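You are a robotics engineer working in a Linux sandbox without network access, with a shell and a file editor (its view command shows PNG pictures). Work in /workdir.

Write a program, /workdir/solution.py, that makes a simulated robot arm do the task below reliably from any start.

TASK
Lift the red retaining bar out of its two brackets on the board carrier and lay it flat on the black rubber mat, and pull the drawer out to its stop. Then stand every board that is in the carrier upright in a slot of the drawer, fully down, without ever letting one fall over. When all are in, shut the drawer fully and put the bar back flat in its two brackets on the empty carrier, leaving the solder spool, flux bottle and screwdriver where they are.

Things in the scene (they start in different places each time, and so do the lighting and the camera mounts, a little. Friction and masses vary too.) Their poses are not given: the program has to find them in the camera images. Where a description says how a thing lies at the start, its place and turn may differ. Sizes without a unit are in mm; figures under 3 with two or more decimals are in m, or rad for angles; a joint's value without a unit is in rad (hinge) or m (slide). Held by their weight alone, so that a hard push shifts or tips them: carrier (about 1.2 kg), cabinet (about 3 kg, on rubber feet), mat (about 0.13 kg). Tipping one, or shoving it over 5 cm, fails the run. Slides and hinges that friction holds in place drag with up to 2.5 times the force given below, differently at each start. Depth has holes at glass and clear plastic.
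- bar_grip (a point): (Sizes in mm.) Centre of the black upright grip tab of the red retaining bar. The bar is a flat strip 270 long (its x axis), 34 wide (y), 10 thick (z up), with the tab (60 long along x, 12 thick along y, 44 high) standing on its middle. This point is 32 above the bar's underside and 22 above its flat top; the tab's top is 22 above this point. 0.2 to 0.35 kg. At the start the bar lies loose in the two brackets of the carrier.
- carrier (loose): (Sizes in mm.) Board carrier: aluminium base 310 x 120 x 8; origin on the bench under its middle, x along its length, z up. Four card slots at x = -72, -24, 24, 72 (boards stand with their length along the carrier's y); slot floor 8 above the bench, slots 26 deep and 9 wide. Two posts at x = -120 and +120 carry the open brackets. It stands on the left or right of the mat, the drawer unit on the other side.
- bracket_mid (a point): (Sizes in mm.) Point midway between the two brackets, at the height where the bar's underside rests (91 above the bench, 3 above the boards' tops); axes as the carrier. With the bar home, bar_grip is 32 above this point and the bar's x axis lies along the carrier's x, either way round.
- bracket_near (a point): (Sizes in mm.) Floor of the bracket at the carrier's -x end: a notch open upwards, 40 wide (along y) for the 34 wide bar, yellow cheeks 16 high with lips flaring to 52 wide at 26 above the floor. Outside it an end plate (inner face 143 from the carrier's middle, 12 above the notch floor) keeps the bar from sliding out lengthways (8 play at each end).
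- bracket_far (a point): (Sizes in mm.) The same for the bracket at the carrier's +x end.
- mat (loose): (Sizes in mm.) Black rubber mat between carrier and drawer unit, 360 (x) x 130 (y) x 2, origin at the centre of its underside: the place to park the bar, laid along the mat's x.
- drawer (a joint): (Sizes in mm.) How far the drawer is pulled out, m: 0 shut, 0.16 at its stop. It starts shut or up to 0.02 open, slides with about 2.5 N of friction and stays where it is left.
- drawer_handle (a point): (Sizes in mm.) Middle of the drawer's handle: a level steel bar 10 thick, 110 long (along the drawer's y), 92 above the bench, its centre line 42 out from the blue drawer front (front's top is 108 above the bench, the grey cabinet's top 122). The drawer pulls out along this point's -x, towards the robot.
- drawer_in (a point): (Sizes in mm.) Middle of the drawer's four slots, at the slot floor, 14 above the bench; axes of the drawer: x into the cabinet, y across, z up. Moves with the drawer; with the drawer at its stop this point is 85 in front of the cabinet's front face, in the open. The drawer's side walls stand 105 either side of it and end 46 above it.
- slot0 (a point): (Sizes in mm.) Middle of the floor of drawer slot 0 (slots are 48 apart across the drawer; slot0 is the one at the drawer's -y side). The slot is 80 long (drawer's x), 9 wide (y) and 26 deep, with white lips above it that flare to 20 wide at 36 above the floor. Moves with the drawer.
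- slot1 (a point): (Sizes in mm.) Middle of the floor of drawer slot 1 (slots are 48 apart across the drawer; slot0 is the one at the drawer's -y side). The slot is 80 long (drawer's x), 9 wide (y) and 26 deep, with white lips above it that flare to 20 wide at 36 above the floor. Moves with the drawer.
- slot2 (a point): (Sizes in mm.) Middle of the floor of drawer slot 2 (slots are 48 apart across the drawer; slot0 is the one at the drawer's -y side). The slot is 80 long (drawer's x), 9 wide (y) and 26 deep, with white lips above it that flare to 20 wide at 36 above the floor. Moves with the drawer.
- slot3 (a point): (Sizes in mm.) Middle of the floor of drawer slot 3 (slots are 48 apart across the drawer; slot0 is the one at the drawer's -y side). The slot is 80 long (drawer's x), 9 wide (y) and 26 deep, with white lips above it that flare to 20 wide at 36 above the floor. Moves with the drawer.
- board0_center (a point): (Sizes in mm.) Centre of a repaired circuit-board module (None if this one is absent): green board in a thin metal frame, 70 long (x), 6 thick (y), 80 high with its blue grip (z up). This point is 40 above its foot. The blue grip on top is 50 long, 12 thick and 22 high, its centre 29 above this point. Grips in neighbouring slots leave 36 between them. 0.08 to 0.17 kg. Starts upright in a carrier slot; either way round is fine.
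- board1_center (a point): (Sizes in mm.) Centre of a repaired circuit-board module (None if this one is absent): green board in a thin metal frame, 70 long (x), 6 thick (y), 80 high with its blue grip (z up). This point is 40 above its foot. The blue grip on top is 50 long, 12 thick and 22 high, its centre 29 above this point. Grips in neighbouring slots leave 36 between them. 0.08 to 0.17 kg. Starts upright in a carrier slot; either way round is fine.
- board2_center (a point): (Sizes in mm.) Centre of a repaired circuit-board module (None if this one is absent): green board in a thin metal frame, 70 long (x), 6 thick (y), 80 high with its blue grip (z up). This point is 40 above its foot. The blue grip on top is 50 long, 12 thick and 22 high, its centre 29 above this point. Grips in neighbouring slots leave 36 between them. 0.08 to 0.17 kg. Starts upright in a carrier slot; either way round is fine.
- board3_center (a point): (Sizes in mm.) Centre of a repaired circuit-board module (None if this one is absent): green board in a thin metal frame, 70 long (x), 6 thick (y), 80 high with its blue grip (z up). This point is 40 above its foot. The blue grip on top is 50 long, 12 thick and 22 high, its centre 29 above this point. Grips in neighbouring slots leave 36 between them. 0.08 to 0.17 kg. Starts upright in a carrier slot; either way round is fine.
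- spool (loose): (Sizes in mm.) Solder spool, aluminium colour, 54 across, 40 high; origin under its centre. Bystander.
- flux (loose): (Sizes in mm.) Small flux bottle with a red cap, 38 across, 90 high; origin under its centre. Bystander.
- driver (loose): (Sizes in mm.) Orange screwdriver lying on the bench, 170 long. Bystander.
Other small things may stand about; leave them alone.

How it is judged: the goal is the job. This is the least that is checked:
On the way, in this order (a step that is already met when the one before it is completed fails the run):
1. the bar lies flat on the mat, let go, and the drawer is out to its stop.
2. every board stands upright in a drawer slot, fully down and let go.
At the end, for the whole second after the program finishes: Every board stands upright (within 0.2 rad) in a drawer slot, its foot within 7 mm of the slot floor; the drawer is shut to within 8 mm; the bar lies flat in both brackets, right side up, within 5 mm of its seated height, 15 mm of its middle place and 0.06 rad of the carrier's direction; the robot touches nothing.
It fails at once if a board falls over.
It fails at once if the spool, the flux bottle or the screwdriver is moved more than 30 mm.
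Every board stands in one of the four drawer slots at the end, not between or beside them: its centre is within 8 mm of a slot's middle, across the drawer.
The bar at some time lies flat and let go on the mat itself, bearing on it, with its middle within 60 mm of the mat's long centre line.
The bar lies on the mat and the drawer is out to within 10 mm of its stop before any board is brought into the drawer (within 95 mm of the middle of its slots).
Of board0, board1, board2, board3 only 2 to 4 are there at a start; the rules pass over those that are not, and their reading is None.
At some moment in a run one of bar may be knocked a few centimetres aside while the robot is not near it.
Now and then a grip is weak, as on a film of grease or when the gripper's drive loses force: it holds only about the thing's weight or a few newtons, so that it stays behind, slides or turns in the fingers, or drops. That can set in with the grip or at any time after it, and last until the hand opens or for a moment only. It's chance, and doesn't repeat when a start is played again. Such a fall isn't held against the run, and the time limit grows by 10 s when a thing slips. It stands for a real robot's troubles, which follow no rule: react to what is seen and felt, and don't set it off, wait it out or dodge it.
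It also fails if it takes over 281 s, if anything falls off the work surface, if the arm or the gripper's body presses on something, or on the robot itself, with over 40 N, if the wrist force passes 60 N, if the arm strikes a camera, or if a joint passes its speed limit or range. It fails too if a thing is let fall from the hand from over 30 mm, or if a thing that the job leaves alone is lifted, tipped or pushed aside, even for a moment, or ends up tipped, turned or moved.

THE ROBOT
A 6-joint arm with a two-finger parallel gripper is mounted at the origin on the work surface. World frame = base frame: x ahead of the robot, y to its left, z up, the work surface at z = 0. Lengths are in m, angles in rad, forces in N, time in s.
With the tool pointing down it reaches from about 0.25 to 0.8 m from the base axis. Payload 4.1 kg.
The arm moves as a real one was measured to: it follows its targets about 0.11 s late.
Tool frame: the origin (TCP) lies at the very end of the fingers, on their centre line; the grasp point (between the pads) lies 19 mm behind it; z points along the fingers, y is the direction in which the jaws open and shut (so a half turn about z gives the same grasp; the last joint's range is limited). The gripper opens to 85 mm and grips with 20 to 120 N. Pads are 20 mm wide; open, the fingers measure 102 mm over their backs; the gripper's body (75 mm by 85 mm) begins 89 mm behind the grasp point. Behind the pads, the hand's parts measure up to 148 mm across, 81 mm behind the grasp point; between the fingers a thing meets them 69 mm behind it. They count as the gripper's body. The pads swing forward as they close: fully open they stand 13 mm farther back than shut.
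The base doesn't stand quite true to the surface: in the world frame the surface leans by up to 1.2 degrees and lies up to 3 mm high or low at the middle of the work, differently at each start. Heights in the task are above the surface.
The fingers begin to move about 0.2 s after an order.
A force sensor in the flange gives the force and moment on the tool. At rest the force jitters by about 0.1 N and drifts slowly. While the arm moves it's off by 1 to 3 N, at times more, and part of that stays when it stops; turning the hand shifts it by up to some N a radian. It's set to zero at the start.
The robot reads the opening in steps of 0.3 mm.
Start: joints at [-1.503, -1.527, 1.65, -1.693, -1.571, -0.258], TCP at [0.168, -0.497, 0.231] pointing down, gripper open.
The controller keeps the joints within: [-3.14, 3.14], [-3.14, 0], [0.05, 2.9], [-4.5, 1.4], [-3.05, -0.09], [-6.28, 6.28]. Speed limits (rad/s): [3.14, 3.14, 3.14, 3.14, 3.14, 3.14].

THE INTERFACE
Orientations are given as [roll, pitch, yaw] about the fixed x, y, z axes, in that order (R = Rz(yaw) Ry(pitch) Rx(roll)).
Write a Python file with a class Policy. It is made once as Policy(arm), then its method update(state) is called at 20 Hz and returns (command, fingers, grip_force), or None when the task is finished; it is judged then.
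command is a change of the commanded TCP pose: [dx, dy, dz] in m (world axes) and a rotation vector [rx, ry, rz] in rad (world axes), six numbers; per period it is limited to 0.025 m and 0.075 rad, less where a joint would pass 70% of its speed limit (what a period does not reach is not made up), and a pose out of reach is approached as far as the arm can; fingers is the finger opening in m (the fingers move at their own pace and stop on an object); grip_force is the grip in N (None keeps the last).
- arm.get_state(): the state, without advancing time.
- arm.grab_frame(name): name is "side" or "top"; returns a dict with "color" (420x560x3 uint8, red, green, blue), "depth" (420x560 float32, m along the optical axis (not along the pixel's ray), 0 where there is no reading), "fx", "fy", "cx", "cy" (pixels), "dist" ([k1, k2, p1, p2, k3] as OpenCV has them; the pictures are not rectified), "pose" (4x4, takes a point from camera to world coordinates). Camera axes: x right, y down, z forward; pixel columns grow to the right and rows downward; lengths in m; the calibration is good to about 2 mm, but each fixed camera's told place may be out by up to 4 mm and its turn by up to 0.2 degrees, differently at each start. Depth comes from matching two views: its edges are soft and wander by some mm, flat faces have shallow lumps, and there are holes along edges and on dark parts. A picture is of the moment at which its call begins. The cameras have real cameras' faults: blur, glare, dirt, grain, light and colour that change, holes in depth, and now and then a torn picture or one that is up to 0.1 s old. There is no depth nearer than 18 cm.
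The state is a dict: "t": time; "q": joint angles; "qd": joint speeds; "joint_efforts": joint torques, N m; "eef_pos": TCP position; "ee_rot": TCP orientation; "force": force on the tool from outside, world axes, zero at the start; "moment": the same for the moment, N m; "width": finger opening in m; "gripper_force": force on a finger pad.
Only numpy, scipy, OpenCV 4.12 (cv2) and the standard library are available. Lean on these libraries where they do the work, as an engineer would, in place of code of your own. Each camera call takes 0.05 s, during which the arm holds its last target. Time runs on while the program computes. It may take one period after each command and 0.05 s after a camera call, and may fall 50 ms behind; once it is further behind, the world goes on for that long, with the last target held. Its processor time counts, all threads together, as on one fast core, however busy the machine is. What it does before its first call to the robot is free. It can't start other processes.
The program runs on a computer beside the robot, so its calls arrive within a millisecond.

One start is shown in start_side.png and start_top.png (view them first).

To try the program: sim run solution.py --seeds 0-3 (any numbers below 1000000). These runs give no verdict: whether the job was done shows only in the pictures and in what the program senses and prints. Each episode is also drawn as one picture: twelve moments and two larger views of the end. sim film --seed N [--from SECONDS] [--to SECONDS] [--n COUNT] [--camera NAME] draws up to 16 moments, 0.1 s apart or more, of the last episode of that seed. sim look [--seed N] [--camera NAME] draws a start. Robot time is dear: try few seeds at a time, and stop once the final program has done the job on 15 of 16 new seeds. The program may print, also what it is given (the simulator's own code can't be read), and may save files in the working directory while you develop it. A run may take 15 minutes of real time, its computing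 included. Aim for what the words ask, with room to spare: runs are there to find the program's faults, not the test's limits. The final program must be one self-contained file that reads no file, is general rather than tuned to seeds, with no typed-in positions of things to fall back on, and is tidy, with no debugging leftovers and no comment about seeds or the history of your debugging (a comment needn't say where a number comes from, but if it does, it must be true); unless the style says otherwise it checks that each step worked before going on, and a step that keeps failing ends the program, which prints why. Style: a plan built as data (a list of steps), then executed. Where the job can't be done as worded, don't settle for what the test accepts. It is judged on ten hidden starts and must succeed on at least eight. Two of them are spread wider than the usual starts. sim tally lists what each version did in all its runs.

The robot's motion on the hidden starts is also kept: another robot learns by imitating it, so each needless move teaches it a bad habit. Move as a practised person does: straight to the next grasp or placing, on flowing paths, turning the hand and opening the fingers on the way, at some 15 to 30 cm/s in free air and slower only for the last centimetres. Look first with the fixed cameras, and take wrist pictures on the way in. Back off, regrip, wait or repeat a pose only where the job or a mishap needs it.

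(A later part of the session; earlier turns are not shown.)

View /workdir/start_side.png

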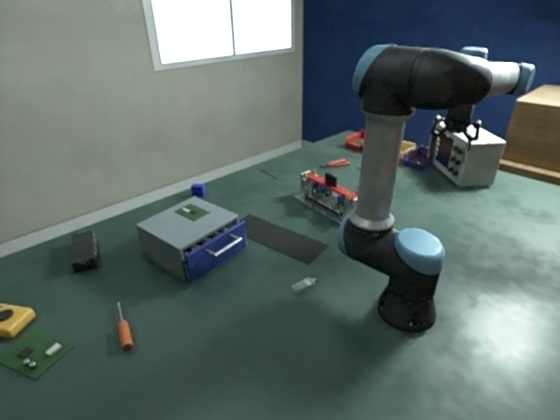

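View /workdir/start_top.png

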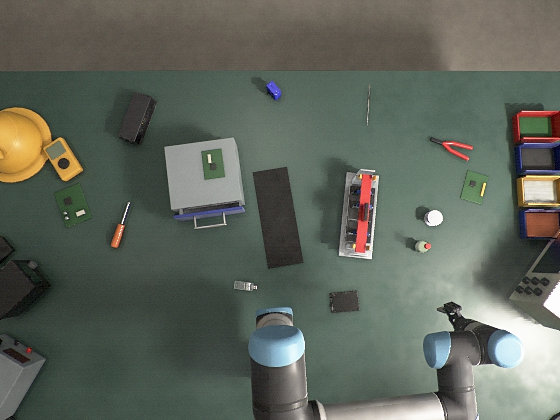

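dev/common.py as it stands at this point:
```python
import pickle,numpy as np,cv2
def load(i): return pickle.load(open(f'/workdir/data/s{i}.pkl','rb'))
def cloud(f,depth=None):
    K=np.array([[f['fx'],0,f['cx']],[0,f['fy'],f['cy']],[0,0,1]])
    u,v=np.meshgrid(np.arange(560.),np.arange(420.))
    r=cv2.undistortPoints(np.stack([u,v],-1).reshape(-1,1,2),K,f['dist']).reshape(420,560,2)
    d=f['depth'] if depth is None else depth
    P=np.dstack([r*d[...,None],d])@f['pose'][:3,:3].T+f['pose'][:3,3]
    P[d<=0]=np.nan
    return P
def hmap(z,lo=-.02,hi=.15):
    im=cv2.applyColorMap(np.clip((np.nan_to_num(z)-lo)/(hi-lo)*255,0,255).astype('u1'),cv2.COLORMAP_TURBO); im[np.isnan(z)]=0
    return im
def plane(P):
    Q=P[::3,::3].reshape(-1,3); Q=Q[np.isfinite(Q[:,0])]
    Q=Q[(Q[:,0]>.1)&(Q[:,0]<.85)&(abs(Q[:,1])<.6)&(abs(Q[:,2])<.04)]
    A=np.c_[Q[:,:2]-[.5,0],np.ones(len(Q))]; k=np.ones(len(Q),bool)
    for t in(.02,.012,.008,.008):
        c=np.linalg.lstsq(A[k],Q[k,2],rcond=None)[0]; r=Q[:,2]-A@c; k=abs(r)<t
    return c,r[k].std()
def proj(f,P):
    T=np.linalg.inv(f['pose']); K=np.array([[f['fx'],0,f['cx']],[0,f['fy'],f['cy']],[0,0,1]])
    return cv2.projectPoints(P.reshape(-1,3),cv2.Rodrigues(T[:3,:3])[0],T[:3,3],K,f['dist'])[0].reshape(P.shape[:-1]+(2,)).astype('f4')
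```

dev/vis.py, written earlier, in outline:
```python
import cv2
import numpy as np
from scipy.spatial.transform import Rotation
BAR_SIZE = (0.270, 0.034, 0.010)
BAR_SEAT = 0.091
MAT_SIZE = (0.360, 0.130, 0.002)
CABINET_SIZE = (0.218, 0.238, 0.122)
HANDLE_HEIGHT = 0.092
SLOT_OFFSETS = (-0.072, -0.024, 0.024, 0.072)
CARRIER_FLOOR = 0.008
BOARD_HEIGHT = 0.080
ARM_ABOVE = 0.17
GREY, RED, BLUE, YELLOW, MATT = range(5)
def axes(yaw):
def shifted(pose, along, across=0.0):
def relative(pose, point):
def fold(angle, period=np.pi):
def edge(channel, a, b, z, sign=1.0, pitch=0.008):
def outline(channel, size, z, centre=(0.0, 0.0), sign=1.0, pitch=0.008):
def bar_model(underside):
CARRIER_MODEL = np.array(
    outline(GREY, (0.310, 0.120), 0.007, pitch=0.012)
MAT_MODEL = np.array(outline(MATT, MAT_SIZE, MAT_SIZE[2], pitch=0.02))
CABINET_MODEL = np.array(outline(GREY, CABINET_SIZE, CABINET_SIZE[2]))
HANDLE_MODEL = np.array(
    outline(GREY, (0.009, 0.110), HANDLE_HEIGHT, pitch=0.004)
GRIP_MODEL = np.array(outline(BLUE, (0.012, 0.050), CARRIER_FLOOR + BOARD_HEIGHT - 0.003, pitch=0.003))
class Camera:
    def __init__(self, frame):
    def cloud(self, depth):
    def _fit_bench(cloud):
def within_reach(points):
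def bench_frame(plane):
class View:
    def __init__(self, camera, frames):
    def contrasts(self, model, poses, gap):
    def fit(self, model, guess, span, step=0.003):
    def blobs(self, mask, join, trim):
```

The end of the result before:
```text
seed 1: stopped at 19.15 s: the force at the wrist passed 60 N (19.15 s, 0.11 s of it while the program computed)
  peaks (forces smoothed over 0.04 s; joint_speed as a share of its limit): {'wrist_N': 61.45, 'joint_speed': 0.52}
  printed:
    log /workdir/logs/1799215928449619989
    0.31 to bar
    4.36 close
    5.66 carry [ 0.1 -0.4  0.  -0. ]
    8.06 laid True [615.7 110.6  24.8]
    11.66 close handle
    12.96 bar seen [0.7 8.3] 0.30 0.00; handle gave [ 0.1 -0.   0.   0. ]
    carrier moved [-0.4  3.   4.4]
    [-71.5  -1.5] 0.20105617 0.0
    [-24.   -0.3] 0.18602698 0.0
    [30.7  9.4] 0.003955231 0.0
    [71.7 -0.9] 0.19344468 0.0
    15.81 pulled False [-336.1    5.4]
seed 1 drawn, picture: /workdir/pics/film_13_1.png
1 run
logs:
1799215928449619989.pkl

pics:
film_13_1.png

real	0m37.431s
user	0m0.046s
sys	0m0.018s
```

```bash
cd /workdir; cat > dev/lg.py <<'E'
import pickle,glob,sys,numpy as np
def read(name=None):
    name=sorted(glob.glob('/workdir/logs/*%s*.pkl'%(name or '')))[-1]; f=open(name,'rb'); L=[]
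    while True:
        try: L.append(pickle.load(f))
        except Exception: return L
if __name__=='__main__':
    L=read(sys.argv[1] if sys.argv[1]!='-' else None); a,b=map(float,sys.argv[2:4]); k=int(sys.argv[4]) if len(sys.argv)>4 else 1
    np.set_printoptions(suppress=True,linewidth=200,floatmode='fixed',precision=1,sign=' ')
    for st,p,t,r,fr in L[::k]:
        if a<=st['t']<=b and p is not None: print('%.2f'%st['t'],p*1000,(t[:3]-p)*1000,'%.2f'%t[3],'F',st['force'],'M',st['moment']*100,'w%.1f g%.1f'%(st['width']*1000,st['gripper_force']), r and int(r[1]*1000))
E
python3 dev/lg.py - 4.2 8.9;python3 dev/lg.py - 11.6 16.6 2; python3 dev/lg.py - 18.4 20
```

View /workdir/pics/film_13_1.png

```text
4.21 [ 473.6  305.4  130.8] [ -0.0  -0.0 -13.7] 0.13 F [ 1.9  5.4 -0.5] M [ 1.4 -3.0  7.9] w40.1 g0.0 40
4.26 [ 473.6  305.4  126.3] [ -0.0  -0.0 -11.6] 0.13 F [ 1.8  5.2  0.7] M [ 1.4 -6.4  9.6] w40.1 g0.0 40
4.31 [ 473.6  305.4  121.9] [-0.0 -0.0 -8.9] 0.13 F [ 2.4  5.8 -0.6] M [ 2.8 -4.4  9.9] w40.1 g0.0 40
4.36 [ 473.5  305.4  118.2] [ 0.1  0.0 -5.2] 0.13 F [ 1.6  6.2 -0.7] M [ 3.3 -2.7 11.8] w40.1 g0.0 40
4.41 [ 473.5  305.3  115.5] [ 0.1  0.0 -2.5] 0.13 F [ 1.4  5.9  0.1] M [ 2.6 -4.3 11.5] w40.1 g0.0 40
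4.46 [ 473.5  305.3  114.0] [ 0.1  0.0 -1.0] 0.13 F [ 1.5  5.1  0.0] M [ 1.0 -5.7  9.1] w40.1 g0.0 40
4.51 [ 473.5  305.4  113.3] [ 0.1  0.0 -0.3] 0.13 F [ 1.8  5.1 -0.3] M [ 1.9 -3.9  8.5] w40.1 g0.0 0
4.56 [ 473.6  305.4  113.1] [ 0.1  0.0 -0.1] 0.13 F [ 1.7  5.6 -0.2] M [ 1.1 -3.6  7.5] w40.1 g0.0 0
4.61 [ 473.6  305.4  113.0] [ 0.0  0.0 -0.0] 0.13 F [ 1.5  5.5 -0.1] M [ 0.7 -5.2  8.9] w40.1 g0.0 0
4.66 [ 473.6  305.4  113.0] [ 0.0  0.0 -0.0] 0.13 F [ 1.6  5.3 -0.1] M [ 0.9 -4.3  9.4] w40.1 g0.0 0
4.71 [ 473.6  305.4  113.0] [ 0.0  0.0 -0.0] 0.13 F [ 1.5  5.1  0.0] M [ 1.7 -4.9  8.9] w40.1 g0.0 0
4.76 [ 473.6  305.4  113.0] [ 0.0  0.0 -0.0] 0.13 F [ 1.7  5.4 -0.0] M [ 0.1 -6.2  9.6] w33.9 g0.0 0
4.81 [ 473.6  305.4  113.0] [ 0.0  0.0 -0.0] 0.13 F [ 1.5  5.5  0.0] M [ 0.3 -5.1  9.0] w26.5 g0.0 0
4.86 [ 473.7  305.3  113.1] [-0.1  0.1 -0.1] 0.13 F [ 1.4  5.3  1.4] M [-19.6  -8.5   9.5] w19.0 g0.6 0
4.91 [ 474.0  304.7  113.3] [-0.3  0.3 -0.3] 0.13 F [ 3.3 -0.4  1.5] M [-148.8  -51.5   13.5] w11.6 g5.5 0
4.96 [ 473.9  305.2  113.3] [-0.2 -0.3 -0.3] 0.13 F [ 1.7  3.6  3.2] M [-50.9 -14.2  13.9] w10.3 g31.5 0
5.01 [ 473.9  305.1  113.3] [-0.3 -0.2 -0.3] 0.13 F [ 1.9  5.0  3.2] M [-18.1 -18.7  11.7] w10.3 g31.5 0
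5.06 [ 473.9  305.1  113.3] [-0.3 -0.1 -0.3] 0.13 F [ 2.4  5.8  3.4] M [  5.6 -23.4  10.0] w10.3 g31.5 0
5.11 [ 473.9  305.1  113.3] [-0.2 -0.1 -0.3] 0.13 F [ 2.5  5.9  3.2] M [ 13.7 -25.5  10.0] w10.3 g31.4 0
5.16 [ 473.9  305.1  113.3] [-0.3 -0.1 -0.3] 0.13 F [ 2.5  6.1  3.0] M [ 16.7 -28.1  10.4] w10.3 g31.4 0
5.21 [ 473.9  305.1  113.3] [-0.3 -0.1 -0.3] 0.13 F [ 2.5  6.1  3.2] M [ 19.6 -26.4   8.2] w10.3 g31.4 0
5.26 [ 473.9  305.1  113.3] [-0.3 -0.1 -0.3] 0.13 F [ 2.3  6.3  3.4] M [ 17.8 -29.2  12.6] w10.3 g31.4 0
5.31 [ 473.9  305.1  113.3] [-0.3 -0.1 -0.3] 0.13 F [ 2.4  6.3  3.2] M [ 19.9 -26.5  10.0] w10.3 g31.4 0
5.36 [ 473.9  305.1  113.3] [-0.3 -0.1 -0.3] 0.13 F [ 2.4  6.5  3.2] M [ 21.1 -28.2   9.3] w10.3 g31.4 0
5.41 [ 473.9  305.1  113.3] [-0.3 -0.1 -0.3] 0.13 F [ 2.4  6.1  3.2] M [ 20.1 -27.8  10.7] w10.3 g31.5 0
5.46 [ 473.9  305.1  113.3] [-0.3 -0.1 -0.3] 0.13 F [ 2.5  6.2  3.1] M [ 17.3 -27.9   9.9] w10.3 g31.5 0
5.51 [ 473.9  305.1  113.3] [-0.3 -0.1 -0.3] 0.13 F [ 2.5  6.2  3.2] M [ 17.6 -28.4   9.9] w10.3 g31.5 0
5.56 [ 473.9  305.1  113.3] [-0.3 -0.1 -0.3] 0.13 F [ 2.6  6.2  3.2] M [ 19.5 -27.2  10.6] w10.3 g31.5 0
5.61 [ 473.9  305.1  113.3] [-0.3 -0.1 -0.3] 0.13 F [ 2.4  6.2  3.3] M [ 17.3 -28.1   8.6] w10.3 g31.5 0
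5.66 [ 473.9  305.1  113.3] [-0.3 -0.1  1.2] 0.13 F [ 2.2  6.3  3.4] M [ 18.5 -26.7  10.0] w10.3 g31.5 0
5.71 [ 473.9  305.1  113.4] [-0.2 -0.1  3.7] 0.13 F [ 2.5  6.1  1.2] M [ 18.8 -28.2   8.0] w10.3 g31.3 0
5.76 [ 473.6  304.9  113.6] [ 0.1  0.0  8.3] 0.13 F [ 1.5  5.5 -3.0] M [-0.3 -2.5 10.9] w10.3 g30.9 0
5.81 [ 473.4  304.9  114.8] [  0.3   0.1  13.8] 0.13 F [ 1.2  5.2 -4.1] M [ 0.7 -3.1  7.7] w10.3 g30.9 0
5.86 [ 473.3  304.8  117.6] [  0.4   0.1  18.5] 0.13 F [ 1.4  5.3 -4.3] M [ 1.2 -3.0  9.8] w10.3 g30.9 0
5.91 [ 473.3  304.8  122.2] [ 0.5 -0.1 21.5] 0.13 F [ 1.3  6.8 -4.3] M [ 1.3 -3.3 11.0] w10.3 g30.9 0
5.96 [ 473.4  304.8  128.4] [ 2.0 -2.2 23.0] 0.13 F [ 0.7  5.7 -4.2] M [ 3.1 -2.2 10.0] w10.3 g30.9 0
6.01 [ 473.6  304.7  135.4] [ 5.1 -6.6 22.8] 0.14 F [ 1.2  6.4 -3.6] M [ 9.5  4.2  8.2] w10.3 g30.9 0
6.06 [ 474.3  303.9  142.8] [  9.6 -12.9  21.2] 0.14 F [ 1.5  6.8 -2.9] M [ 18.9  10.5   9.9] w10.3 g30.9 0
6.11 [ 476.1  301.5  150.1] [ 14.6 -20.0  18.4] 0.14 F [-0.2  8.0 -3.2] M [ 26.2  17.9  10.7] w10.3 g30.9 0
6.16 [ 479.5  297.1  156.7] [ 19.2 -26.4  14.8] 0.15 F [ 0.4  7.8 -3.0] M [ 27.8  17.9  10.5] w10.3 g30.9 0
6.21 [ 484.6  290.3  162.5] [ 22.3 -30.7  11.0] 0.16 F [ 0.2  7.7 -1.5] M [ 24.2  13.4  11.1] w10.3 g30.9 0
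6.26 [ 491.1  281.6  167.0] [ 23.9 -33.1   7.5] 0.16 F [ 0.5  7.8 -1.8] M [ 16.8   7.8  10.2] w10.3 g30.9 0
6.31 [ 498.5  271.5  170.3] [ 24.7 -34.2   4.6] 0.17 F [ 1.3  6.1 -2.5] M [  7.3   1.6  10.2] w10.3 g31.0 0
6.36 [ 506.3  260.8  172.5] [ 25.0 -34.7   2.5] 0.18 F [ 1.2  7.1 -2.4] M [ 4.5 -1.4 12.1] w10.3 g31.0 0
6.41 [ 514.4  249.7  173.7] [ 25.2 -34.8   1.3] 0.18 F [ 1.9  6.8 -2.0] M [ 0.1 -2.1 11.0] w10.3 g31.0 0
6.46 [ 522.5  238.6  174.4] [ 25.2 -34.9   0.6] 0.19 F [ 1.4  5.9 -3.5] M [ 1.0 -2.6 10.4] w10.3 g31.0 0
6.51 [ 530.6  227.4  174.6] [ 25.3 -34.9   0.4] 0.20 F [ 1.8  5.9 -2.7] M [ 2.5 -2.8  8.0] w10.3 g31.0 0
6.56 [ 538.8  216.2  174.7] [ 25.3 -34.9   0.2] 0.20 F [ 1.3  7.2 -2.8] M [ 0.8 -3.2 10.1] w10.3 g31.0 0
6.61 [ 546.9  205.0  174.8] [ 25.3 -34.9  -0.4] 0.21 F [ 0.8  6.4 -3.5] M [ 0.5 -4.2 11.9] w10.3 g31.0 0
6.66 [ 555.1  193.9  174.8] [ 25.3 -34.8  -2.0] 0.22 F [ 0.3  5.8 -2.9] M [ 1.0 -2.8 10.7] w10.3 g31.0 0
6.71 [ 563.3  182.7  174.5] [ 25.1 -34.6  -4.7] 0.23 F [-0.0  5.6 -1.4] M [ 1.2 -2.6 11.6] w10.3 g31.0 0
6.76 [ 571.6  171.5  173.8] [ 24.5 -33.9  -8.8] 0.23 F [ 1.4  5.7 -1.4] M [-0.6 -5.6  9.1] w10.3 g31.0 0
6.81 [ 579.7  160.5  172.1] [ 23.3 -32.3 -13.9] 0.24 F [ 1.4  7.2 -2.3] M [-0.0 -5.4 12.0] w10.3 g31.0 0
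6.86 [ 587.6  149.6  169.0] [ 20.7 -28.8 -19.5] 0.24 F [ 2.4  6.8 -1.6] M [-5.1 -8.6 11.2] w10.3 g31.0 0
6.91 [ 595.2  139.4  164.2] [ 17.0 -23.8 -25.0] 0.25 F [ 1.0  5.5 -1.9] M [-12.6 -14.2  10.2] w10.3 g31.0 0
6.96 [ 601.8  130.3  157.5] [ 12.9 -18.1 -30.5] 0.25 F [ 1.6  5.8 -1.2] M [-18.0 -18.1  10.6] w10.3 g31.0 0
7.01 [ 607.1  122.9  149.0] [  8.6 -12.1 -34.2] 0.25 F [ 1.2  4.8 -1.6] M [-18.4 -18.8  10.3] w10.3 g30.9 0
7.06 [ 611.1  117.3  138.9] [  4.6  -6.6 -34.5] 0.25 F [ 2.2  4.5 -1.7] M [-18.8 -21.5  10.8] w10.3 g30.9 0
7.11 [ 613.7  113.7  127.5] [  2.1  -3.0 -33.0] 0.25 F [ 1.6  6.5 -2.2] M [-18.2 -18.9  10.7] w10.3 g30.9 0
7.16 [ 614.9  111.8  116.1] [  0.9  -1.1 -31.6] 0.25 F [ 0.9  6.8 -3.6] M [ -9.0 -10.3  11.1] w10.3 g30.9 0
7.21 [ 615.3  111.1  105.4] [  0.4  -0.4 -30.8] 0.25 F [ 0.6  5.7 -2.7] M [-3.3 -7.6  9.3] w10.3 g30.9 0
7.26 [ 615.6  110.8   95.2] [  0.2  -0.1 -30.5] 0.25 F [ 1.5  5.7 -2.7] M [-0.3 -4.7 10.8] w10.3 g30.9 0
7.31 [ 615.7  110.7   85.3] [  0.1  -0.0 -30.4] 0.25 F [ 0.6  6.1 -1.5] M [ 1.0 -5.5 10.6] w10.3 g30.9 0
7.36 [ 615.7  110.7   75.3] [  0.0   0.0 -29.1] 0.25 F [ 0.1  5.6 -1.8] M [ 1.2 -5.5  9.8] w10.3 g30.9 0
7.41 [ 615.7  110.7   65.5] [  0.0   0.0 -25.9] 0.25 F [ 0.6  5.8 -2.0] M [ 1.4 -4.5 11.1] w10.3 g30.9 0
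7.46 [ 615.6  110.7   56.0] [  0.1   0.0 -21.0] 0.25 F [ 1.5  5.9 -2.5] M [ 1.7 -4.6 11.9] w10.3 g30.9 0
7.51 [ 615.5  110.7   47.7] [  0.3  -0.0 -15.3] 0.25 F [ 1.1  5.4 -2.8] M [-0.0 -5.2  9.5] w10.3 g30.9 0
7.56 [ 615.4  110.7   41.1] [  0.4  -0.0 -10.1] 0.25 F [ 1.4  5.7 -3.5] M [ 1.9 -4.3  9.4] w10.3 g30.9 0
7.61 [ 615.3  110.7   36.3] [ 0.4 -0.0 -6.5] 0.25 F [ 1.1  6.7 -4.2] M [ 2.0 -2.7 10.5] w10.3 g30.9 0
7.66 [ 615.3  110.7   33.2] [ 0.4  0.0 -4.4] 0.25 F [ 1.0  5.6 -3.0] M [ 0.6 -3.3  9.5] w10.3 g30.9 0
7.71 [ 615.4  110.7   31.3] [ 0.3  0.0 -3.6] 0.25 F [ 1.8  6.5 -2.3] M [ 1.0 -5.3 11.2] w10.3 g30.9 0
7.76 [ 615.5  110.7   29.8] [ 0.3 -0.0 -3.2] 0.25 F [ 1.8  5.8 -1.5] M [ 0.1 -6.3 10.5] w10.3 g30.9 0
7.81 [ 615.5  110.7   28.7] [ 0.3 -0.0 -3.1] 0.25 F [ 1.6  6.4 -2.0] M [ 1.2 -5.9 12.4] w10.3 g30.9 0
7.86 [ 615.5  110.7   27.5] [ 0.2 -0.0 -3.1] 0.25 F [ 1.5  5.9 -2.4] M [ 0.1 -4.6 10.2] w10.3 g30.9 0
7.91 [ 615.5  110.7   26.4] [ 0.2 -0.0 -3.1] 0.25 F [ 1.3  5.9 -2.5] M [ 1.4 -4.2 10.8] w10.3 g30.9 0
7.96 [ 615.5  110.7   25.4] [ 0.2 -0.0 -3.1] 0.25 F [ 1.9  5.6 -2.2] M [ 0.8 -5.4  8.6] w10.3 g30.9 0
8.01 [ 615.6  110.6   24.8] [ 0.0  0.0  0.0] 0.25 F [-11.6   4.9  24.0] M [-20.4 407.0  11.3] w10.3 g33.5 0
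8.06 [ 615.7  110.6   24.8] [-0.1  0.0  0.1] 0.25 F [-17.3   4.7  34.0] M [-31.0 570.4  12.1] w10.3 g34.6 0
8.11 [ 615.6  110.6   25.0] [ 0.0 -0.0 -0.1] 0.25 F [-7.0  5.0 13.6] M [-17.0 268.8   9.6] w10.3 g32.6 0
8.16 [ 615.6  110.6   25.0] [ 0.1  0.0 -0.2] 0.25 F [-2.6  5.8  6.9] M [ -9.7 144.2  10.2] w10.3 g31.8 0
8.21 [ 615.6  110.6   25.0] [ 0.1  0.0 -0.2] 0.25 F [-1.9  5.7  5.5] M [ -6.9 112.3  11.0] w10.3 g31.7 0
8.26 [ 615.6  110.6   25.1] [ 0.1  0.0 -0.2] 0.25 F [-1.4  5.6  5.4] M [-5.8 98.4 12.2] w10.3 g31.6 0
8.31 [ 615.6  110.6   25.1] [ 0.1  0.0 -0.2] 0.25 F [-1.0  5.9  5.5] M [-3.8 88.8  9.0] w10.3 g31.6 0
8.36 [ 615.6  110.6   25.1] [ 0.1  0.0 -0.2] 0.25 F [-0.8  5.5  5.3] M [-4.1 86.7 10.3] w10.3 g31.6 36
8.41 [ 615.6  110.6   25.1] [ 0.1  0.0 -0.2] 0.25 F [-1.1  5.9  5.4] M [-3.5 90.0  9.0] w10.3 g31.6 36
8.46 [ 615.6  110.6   25.1] [ 0.1  0.0 -0.2] 0.25 F [-1.2  5.7  5.6] M [-3.1 88.2 10.2] w10.3 g31.6 36
8.51 [ 615.6  110.6   25.1] [ 0.1  0.0 -0.2] 0.25 F [-1.1  5.6  5.6] M [-4.0 89.3 11.4] w10.3 g31.6 36
8.56 [ 615.6  110.6   25.1] [ 0.1  0.0 -0.2] 0.25 F [-1.1  5.5  5.4] M [-4.0 87.3 10.9] w10.3 g31.6 36
8.61 [ 615.6  110.6   24.9] [ 0.0  0.0 -0.1] 0.25 F [ 1.8  6.2  0.9] M [ 2.4 -7.0  9.7] w16.2 g0.0 36
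8.66 [ 615.6  110.6   24.9] [ 0.0 -0.0 -0.0] 0.25 F [ 1.6  6.0  0.8] M [ 2.7 -5.6  9.0] w23.6 g0.0 36
8.71 [ 615.6  110.6   24.8] [ 0.0  0.0 -0.0] 0.25 F [ 1.6  5.9  0.9] M [ 1.0 -6.0 10.0] w31.1 g0.0 36
8.76 [ 615.6  110.6   24.8] [-0.0  0.0 -0.0] 0.25 F [ 1.7  6.1  1.1] M [ 2.5 -6.8  9.3] w35.7 g0.0 36
8.81 [ 615.6  110.6   24.8] [ 0.0  0.0 -0.0] 0.25 F [ 1.7  6.3  1.0] M [ 2.0 -4.8  9.7] w36.0 g0.0 36
8.86 [ 615.6  110.6   24.8] [-0.0  0.0 -0.0] 0.25 F [ 1.5  6.0  0.7] M [ 2.2 -5.8  9.4] w36.0 g0.0 36
11.61 [ 447.1 -192.9   85.9] [-0.0  0.0 -8.9] 1.54 F [-4.2  8.1 -0.2] M [ 1.9 -1.2 10.8] w36.0 g0.0 36
11.71 [ 447.0 -192.8   79.6] [ 0.1 -0.1 -2.6] 1.54 F [-3.6  7.5 -0.7] M [ 2.5 -1.0  9.4] w36.0 g0.0 36
11.81 [ 447.0 -192.8   77.4] [ 0.1 -0.1 -0.4] 1.54 F [-4.0  7.9 -0.4] M [  5.1   0.4  10.1] w36.0 g0.0 0
11.91 [ 447.0 -192.9   77.0] [ 0.0 -0.0 -0.0] 1.54 F [-3.6  7.6  0.2] M [ 3.0 -2.3 10.2] w36.0 g0.0 0
12.01 [ 447.1 -192.9   77.0] [ 0.0  0.0 -0.0] 1.54 F [-3.6  7.3  0.3] M [ 2.3 -1.2  9.9] w36.0 g0.0 0
12.11 [ 447.1 -192.9   77.0] [ 0.0  0.0  0.0] 1.54 F [-3.8  7.2  0.2] M [ 3.4 -1.5 10.9] w22.6 g0.0 0
12.21 [ 447.4 -192.9   77.1] [ 0.3 -0.0 -0.1] 1.54 F [-8.0  9.2  7.1] M [  37.1  114.5   11.8] w7.7 g21.6 0
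12.31 [ 447.5 -192.9   77.2] [-0.3 -0.0 -0.2] 1.54 F [-8.5 10.4  7.8] M [  72.3  153.5   13.5] w6.9 g33.0 0
12.41 [ 447.4 -192.9   77.2] [-0.5  0.1 -0.2] 1.54 F [-5.8  9.2  5.3] M [ 43.9  60.9  12.0] w6.9 g32.8 0
12.51 [ 447.3 -192.9   77.2] [-0.3  0.0 -0.2] 1.54 F [-2.0  8.5  2.7] M [ 17.9 -50.2  13.6] w6.9 g32.5 0
12.61 [ 447.3 -192.9   77.2] [-0.1  0.0 -0.2] 1.54 F [-1.5  8.6  2.6] M [ 14.0 -65.5  13.1] w6.9 g32.5 0
12.71 [ 447.3 -192.9   77.2] [-0.2 -0.0 -0.2] 1.54 F [-2.7  9.0  4.0] M [ 31.2 -26.5  14.4] w6.9 g32.6 0
12.81 [ 447.3 -192.9   77.2] [-0.2 -0.0 -0.2] 1.54 F [-3.6  9.5  4.3] M [41.2 -9.6 14.9] w6.9 g32.7 0
12.91 [ 447.3 -192.9   77.2] [-0.2 -0.0 -0.2] 1.54 F [-3.6  9.4  4.1] M [40.2 -8.7 13.2] w6.9 g32.7 0
13.16 [ 445.3 -185.4   77.2] [-4.2  0.2 -0.2] 1.54 F [-2.7  9.0  3.5] M [ 36.6 -40.5  13.2] w6.9 g32.6 0
13.26 [ 443.5 -185.3   77.2] [-14.0   0.5  -0.2] 1.54 F [ 3.9  8.7 -1.1] M [   0.0 -192.2   11.0] w6.9 g32.3 0
13.36 [ 436.0 -185.1   77.2] [-21.4   0.7  -0.2] 1.54 F [ 4.3  7.4 -1.4] M [  -8.8 -199.6    9.9] w6.9 g32.3 0
13.46 [ 423.0 -184.7   77.2] [-23.2   0.8  -0.2] 1.54 F [ 3.1  7.2 -1.7] M [ -21.2 -179.5   13.1] w6.9 g32.2 0
13.56 [ 408.3 -184.3   77.2] [-23.5   0.8  -0.2] 1.54 F [ 2.6  6.0 -2.6] M [ -38.5 -173.0   12.3] w6.9 g32.1 0
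13.66 [ 393.4 -183.9   77.2] [-23.5   0.9  -0.2] 1.54 F [ 3.3  6.5 -2.8] M [ -41.5 -171.5   12.4] w6.9 g32.1 0
13.76 [ 378.5 -183.5   77.2] [-23.4   0.9  -0.2] 1.54 F [ 3.2  6.4 -4.0] M [ -53.4 -169.4   13.0] w6.9 g32.1 0
13.86 [ 363.6 -183.0   77.2] [-23.4   0.8  -0.2] 1.54 F [ 2.4  6.3 -4.9] M [ -61.2 -168.7   13.5] w6.9 g32.0 0
13.96 [ 348.7 -182.6   77.2] [-22.9   0.8  -0.2] 1.54 F [ 2.2  6.8 -3.2] M [ -53.5 -169.5   12.0] w6.9 g32.0 0
14.06 [ 334.1 -182.2   77.2] [-16.2   0.6  -0.2] 1.54 F [ 1.7  6.9 -3.5] M [ -47.0 -147.7   13.7] w6.9 g32.1 0
14.16 [ 323.0 -181.9   77.2] [-7.8  0.3 -0.2] 1.54 F [ 0.8  6.9 -2.2] M [ -44.8 -127.4   14.6] w6.9 g32.1 0
14.26 [ 317.5 -181.8   77.2] [-4.5  0.2 -0.2] 1.54 F [ 1.2  6.4 -2.3] M [ -34.4 -143.5   13.2] w6.9 g32.2 0
14.36 [ 314.7 -181.8   77.2] [-3.9  0.2 -0.2] 1.54 F [ 1.2  6.6 -1.9] M [ -36.3 -152.9   12.2] w6.9 g32.2 0
14.46 [ 312.4 -181.7   77.2] [-3.9  0.2 -0.2] 1.54 F [ 1.6  7.2 -2.5] M [ -31.9 -154.2   11.3] w6.9 g32.3 0
14.56 [ 310.2 -181.6   77.2] [-3.8  0.2 -0.2] 1.54 F [ 2.2  7.5 -1.7] M [ -34.8 -155.9    9.7] w6.9 g32.3 0
14.66 [ 308.1 -181.6   77.2] [-3.8  0.2 -0.2] 1.54 F [ 2.0  7.0 -1.8] M [ -36.8 -155.1   12.4] w6.9 g32.3 0
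14.76 [ 306.3 -181.4   77.2] [-4.2  0.2 -0.2] 1.54 F [ 8.3  7.6 -4.9] M [ -20.4 -334.5    8.8] w6.9 g32.0 0
14.86 [ 304.1 -181.3   77.2] [-4.3  0.1 -0.2] 1.54 F [ 7.9  7.9 -4.1] M [ -13.6 -328.6    9.0] w6.9 g32.1 0
14.96 [ 302.0 -181.2   77.2] [-4.3  0.1 -0.2] 1.54 F [ 7.5  7.4 -4.0] M [ -11.7 -329.1   11.6] w6.9 g32.1 0
15.06 [ 299.8 -181.1   77.2] [-4.3  0.1 -0.2] 1.54 F [ 8.0  7.6 -4.3] M [ -11.9 -328.0   12.1] w6.9 g32.1 0
15.16 [ 297.6 -181.1   77.2] [-4.3  0.0 -0.2] 1.54 F [ 7.5  7.3 -3.9] M [ -11.2 -329.6   12.2] w6.9 g32.1 0
15.26 [ 295.4 -181.0   77.2] [-4.0  0.0 -0.2] 1.54 F [ 8.3  7.9 -5.0] M [ -10.9 -329.4   10.8] w6.9 g32.1 0
15.36 [ 293.4 -180.9   77.2] [-3.0  0.0 -0.2] 1.54 F [ 8.1  7.2 -3.7] M [ -11.1 -324.7   10.0] w6.9 g32.1 0
15.46 [ 291.9 -180.9   77.2] [-2.7  0.0 -0.2] 1.54 F [ 8.2  7.0 -3.6] M [  -9.8 -327.6    9.1] w6.9 g32.1 0
15.56 [ 290.8 -180.9   77.2] [-1.5 -0.0 -0.2] 1.54 F [ 7.6  7.1 -4.0] M [ -11.2 -323.7   12.4] w6.9 g32.1 0
15.66 [ 290.3 -180.9   77.2] [-1.0 -0.0 -0.2] 1.54 F [ 7.6  7.1 -4.2] M [ -16.3 -328.7   12.1] w6.9 g32.1 0
15.76 [ 290.2 -180.9   77.2] [-0.9 -0.0 -0.2] 1.54 F [ 7.6  7.3 -4.3] M [ -15.6 -331.2   12.0] w6.9 g32.1 0
15.86 [ 303.5 -177.7   77.2] [-0.9 -0.0 -0.2] 1.54 F [ 7.5  7.4 -4.3] M [ -15.7 -332.6   13.4] w6.9 g32.1 34
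15.96 [ 303.5 -177.7   77.2] [-0.9 -0.0 -0.2] 1.54 F [ 7.4  7.2 -4.1] M [ -15.3 -333.0   12.8] w6.9 g32.1 34
16.06 [ 303.0 -177.7   77.1] [-0.5 -0.1 -0.1] 1.54 F [-3.2  7.3 -0.6] M [ 2.6 -3.6  9.4] w12.8 g0.0 34
16.16 [ 302.6 -177.7   77.0] [-0.0 -0.0  0.0] 1.54 F [-3.1  7.5 -0.1] M [ 4.1 -1.3  8.3] w27.8 g0.0 34
16.26 [ 302.5 -177.7   77.0] [ 0.0 -0.0 -0.0] 1.54 F [-3.2  7.4  0.1] M [ 3.5 -1.7 10.5] w33.9 g0.0 34
16.36 [ 302.5 -177.7   77.0] [ 0.0  0.0 -0.0] 1.54 F [-3.2  7.5 -0.1] M [ 4.9 -1.9 11.2] w33.9 g0.0 34
16.46 [ 302.5 -177.7   77.0] [ 0.0 -0.0  4.1] 1.54 F [-3.3  7.4 -0.4] M [ 3.5 -1.2  9.0] w33.9 g0.0 34
16.56 [ 302.5 -177.6   79.1] [ 0.1 -0.1 13.9] 1.54 F [-3.5  7.9 -1.7] M [ 1.9 -0.6  7.9] w33.9 g0.0 34
18.41 [ 386.1  228.3  149.1] [ 8.0 41.8 -8.3] 1.70 F [-3.3  6.8  0.2] M [ 2.4 -1.1  9.3] w33.9 g0.0 34
18.46 [ 388.9  241.9  147.5] [  7.5  39.3 -12.7] 1.71 F [-4.3  7.1  0.6] M [ 4.0 -0.9  8.8] w33.9 g0.0 34
18.51 [ 391.7  255.2  144.7] [  6.4  33.9 -17.3] 1.71 F [-4.8  8.1  0.8] M [ 9.3 -2.9  9.8] w33.9 g0.0 34
18.56 [ 394.3  267.7  140.5] [  4.8  26.4 -21.5] 1.71 F [-4.5  8.0  0.7] M [16.0 -5.7  7.6] w33.9 g0.0 34
18.61 [ 396.3  278.3  134.7] [  3.2  18.0 -23.7] 1.71 F [-3.8  9.7  1.2] M [20.1 -6.0  9.1] w33.9 g0.0 34
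18.66 [ 397.9  286.3  127.5] [  1.7  10.4 -22.9] 1.71 F [-3.6  8.4  0.6] M [22.7 -7.8  7.5] w33.9 g0.0 34
18.71 [ 398.7  291.6  119.7] [  0.9   5.1 -19.8] 1.71 F [-3.7  7.3 -0.1] M [19.5 -6.0  8.2] w33.9 g0.0 34
18.76 [ 399.2  294.4  112.3] [  0.4   2.2 -16.9] 1.71 F [-3.8  8.3  0.1] M [13.6 -4.1  7.6] w33.9 g0.0 34
18.81 [ 399.3  295.8  106.0] [  0.3   0.9 -15.1] 1.71 F [-4.1  8.2  0.1] M [ 9.1 -1.8  7.4] w33.9 g0.0 34
18.86 [ 399.4  296.3  100.7] [  0.2   0.4 -14.3] 1.71 F [-4.2  7.8  0.8] M [ 5.4 -3.0  9.4] w33.9 g0.0 34
18.91 [ 399.5  296.5   95.9] [  0.1   0.1 -14.0] 1.71 F [-3.8  7.0  0.1] M [ 4.4 -1.1  7.3] w33.9 g0.0 34
18.96 [ 399.6  296.6   91.3] [  0.0   0.0 -14.0] 1.71 F [-3.7  7.3  0.5] M [ 4.7 -1.5  7.8] w33.9 g0.0 34
19.01 [ 399.6  296.7   86.8] [ -0.0   0.0 -13.9] 1.71 F [-4.6  7.4  0.1] M [ 3.3 -1.5  8.5] w33.9 g0.0 34
19.06 [ 399.6  296.7   82.3] [ -0.0  -0.0 -13.9] 1.71 F [-4.4  7.3  0.0] M [ 3.5  0.4  8.4] w33.9 g0.0 34
19.11 [ 401.6  297.1   79.5] [ -2.0  -0.4 -15.4] 1.71 F [  0.7   3.3  55.9] M [-113.6 -251.8   -1.7] w33.9 g28.1 34
```

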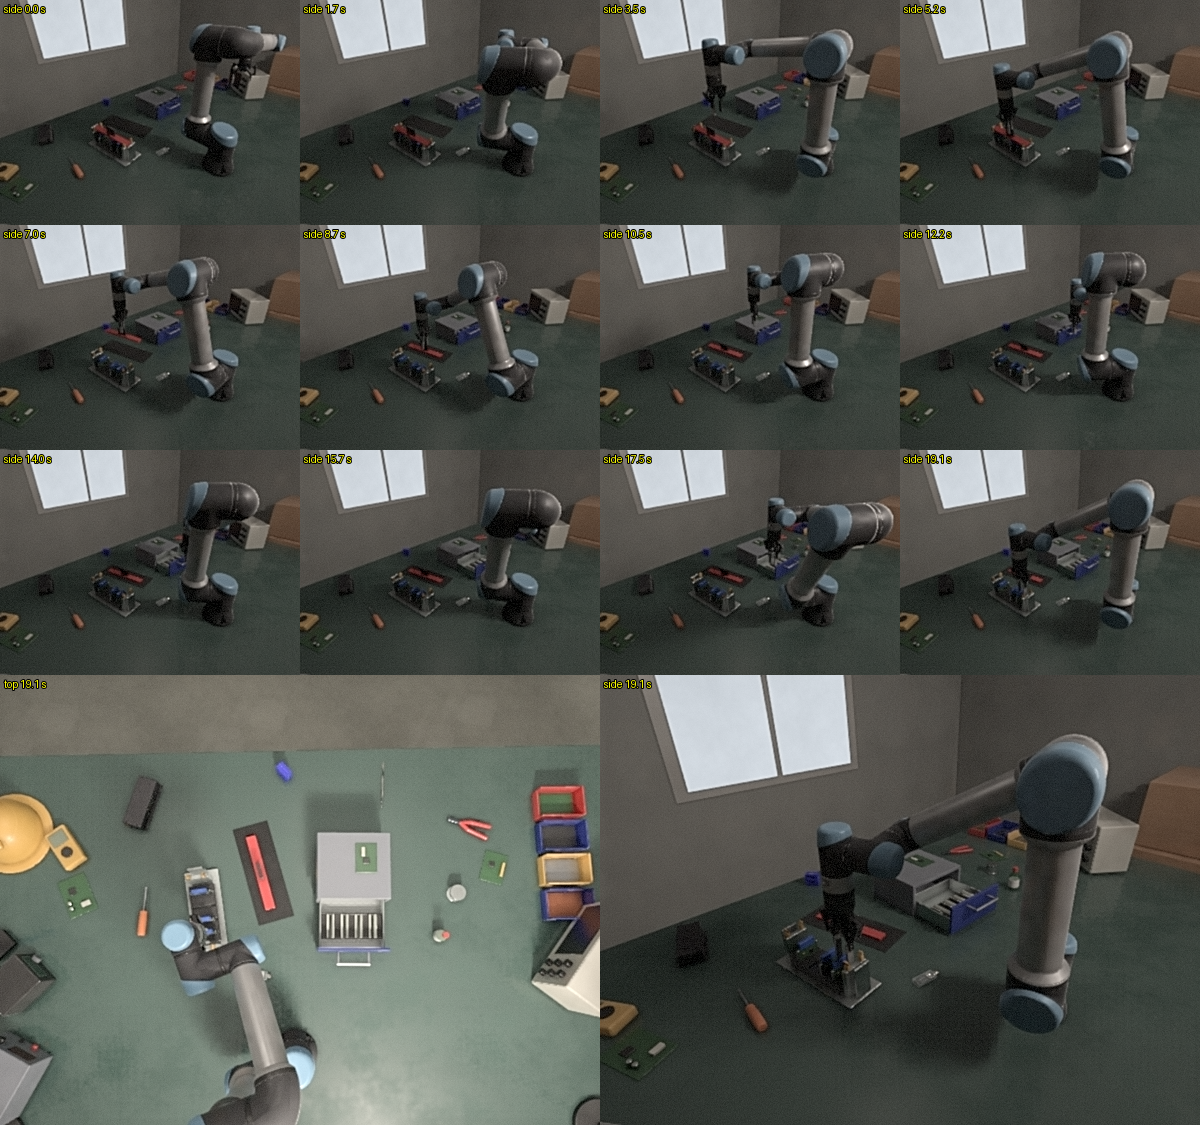

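```bash
cd /workdir; cat > dev/t3.py <<'E'
from common import *; from vis import *; import lg
def ortho(f,img,c,z,s=.09,res=.0005):
    a,b=np.meshgrid(np.arange(s,-s,-res),np.arange(s,-s,-res),indexing='ij')
    return cv2.remap(img,proj(f,np.dstack([c[0]+a,c[1]+b,a*0+z])),None,cv2.INTER_CUBIC)
ims=[]
def one(st,fs):
    f=fs[0]; img=np.mean([g['color'][:,:,::-1] for g in fs],0).astype('u1'); P=cloud(f)
    ax=Rotation.from_euler('xyz',st['ee_rot']).apply([0,0,-1]); d=P-st['eef_pos']; h=d@ax; r=np.linalg.norm(d-h[...,None]*ax,axis=2)
    k=(h>.25)&(r<.015); print(np.median(h[k]).round(4), [np.median(h[(h>.25)&(abs(r-q)<.003)]).round(3) for q in(.02,.03,.035,.04)])
    c=st['eef_pos']+.31*ax
    o=ortho(f,img,c,c[2]); cv2.drawMarker(o,(180,180),(0,0,255)); cv2.circle(o,(180,180),80,(0,0,255)); ims.append(o)
for i in range(12):
    st,fr=load(i); one(st,fr['top'])
for st,p,t,r,fr in lg.read():
    if fr and st['t']>1: one(st,[f[2] for f in fr])
while len(ims)%5: ims.append(ims[0]*0)
cv2.imwrite('dev/o.png',np.vstack([np.hstack(ims[i:i+5]) for i in range(0,len(ims),5)]))
E
python3 dev/t3.py
```

View /workdir/dev/o.png

```text
0.366 [np.float64(0.366), np.float64(0.365), np.float64(0.362), np.float64(0.35)]
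0.3659 [np.float64(0.367), np.float64(0.365), np.float64(0.364), np.float64(0.354)]
0.3638 [np.float64(0.364), np.float64(0.361), np.float64(0.354), np.float64(0.343)]
0.3649 [np.float64(0.365), np.float64(0.364), np.float64(0.354), np.float64(0.343)]
0.3625 [np.float64(0.364), np.float64(0.363), np.float64(0.358), np.float64(0.353)]
0.3654 [np.float64(0.364), np.float64(0.358), np.float64(0.352), np.float64(0.349)]
0.367 [np.float64(0.367), np.float64(0.364), np.float64(0.354), np.float64(0.341)]
0.3638 [np.float64(0.365), np.float64(0.363), np.float64(0.356), np.float64(0.345)]
0.366 [np.float64(0.367), np.float64(0.364), np.float64(0.355), np.float64(0.343)]
0.367 [np.float64(0.367), np.float64(0.367), np.float64(0.366), np.float64(0.36)]
0.3651 [np.float64(0.365), np.float64(0.362), np.float64(0.353), np.float64(0.345)]
0.3674 [np.float64(0.367), np.float64(0.363), np.float64(0.354), np.float64(0.348)]
0.3672 [np.float64(0.367), np.float64(0.367), np.float64(0.366), np.float64(0.362)]
```

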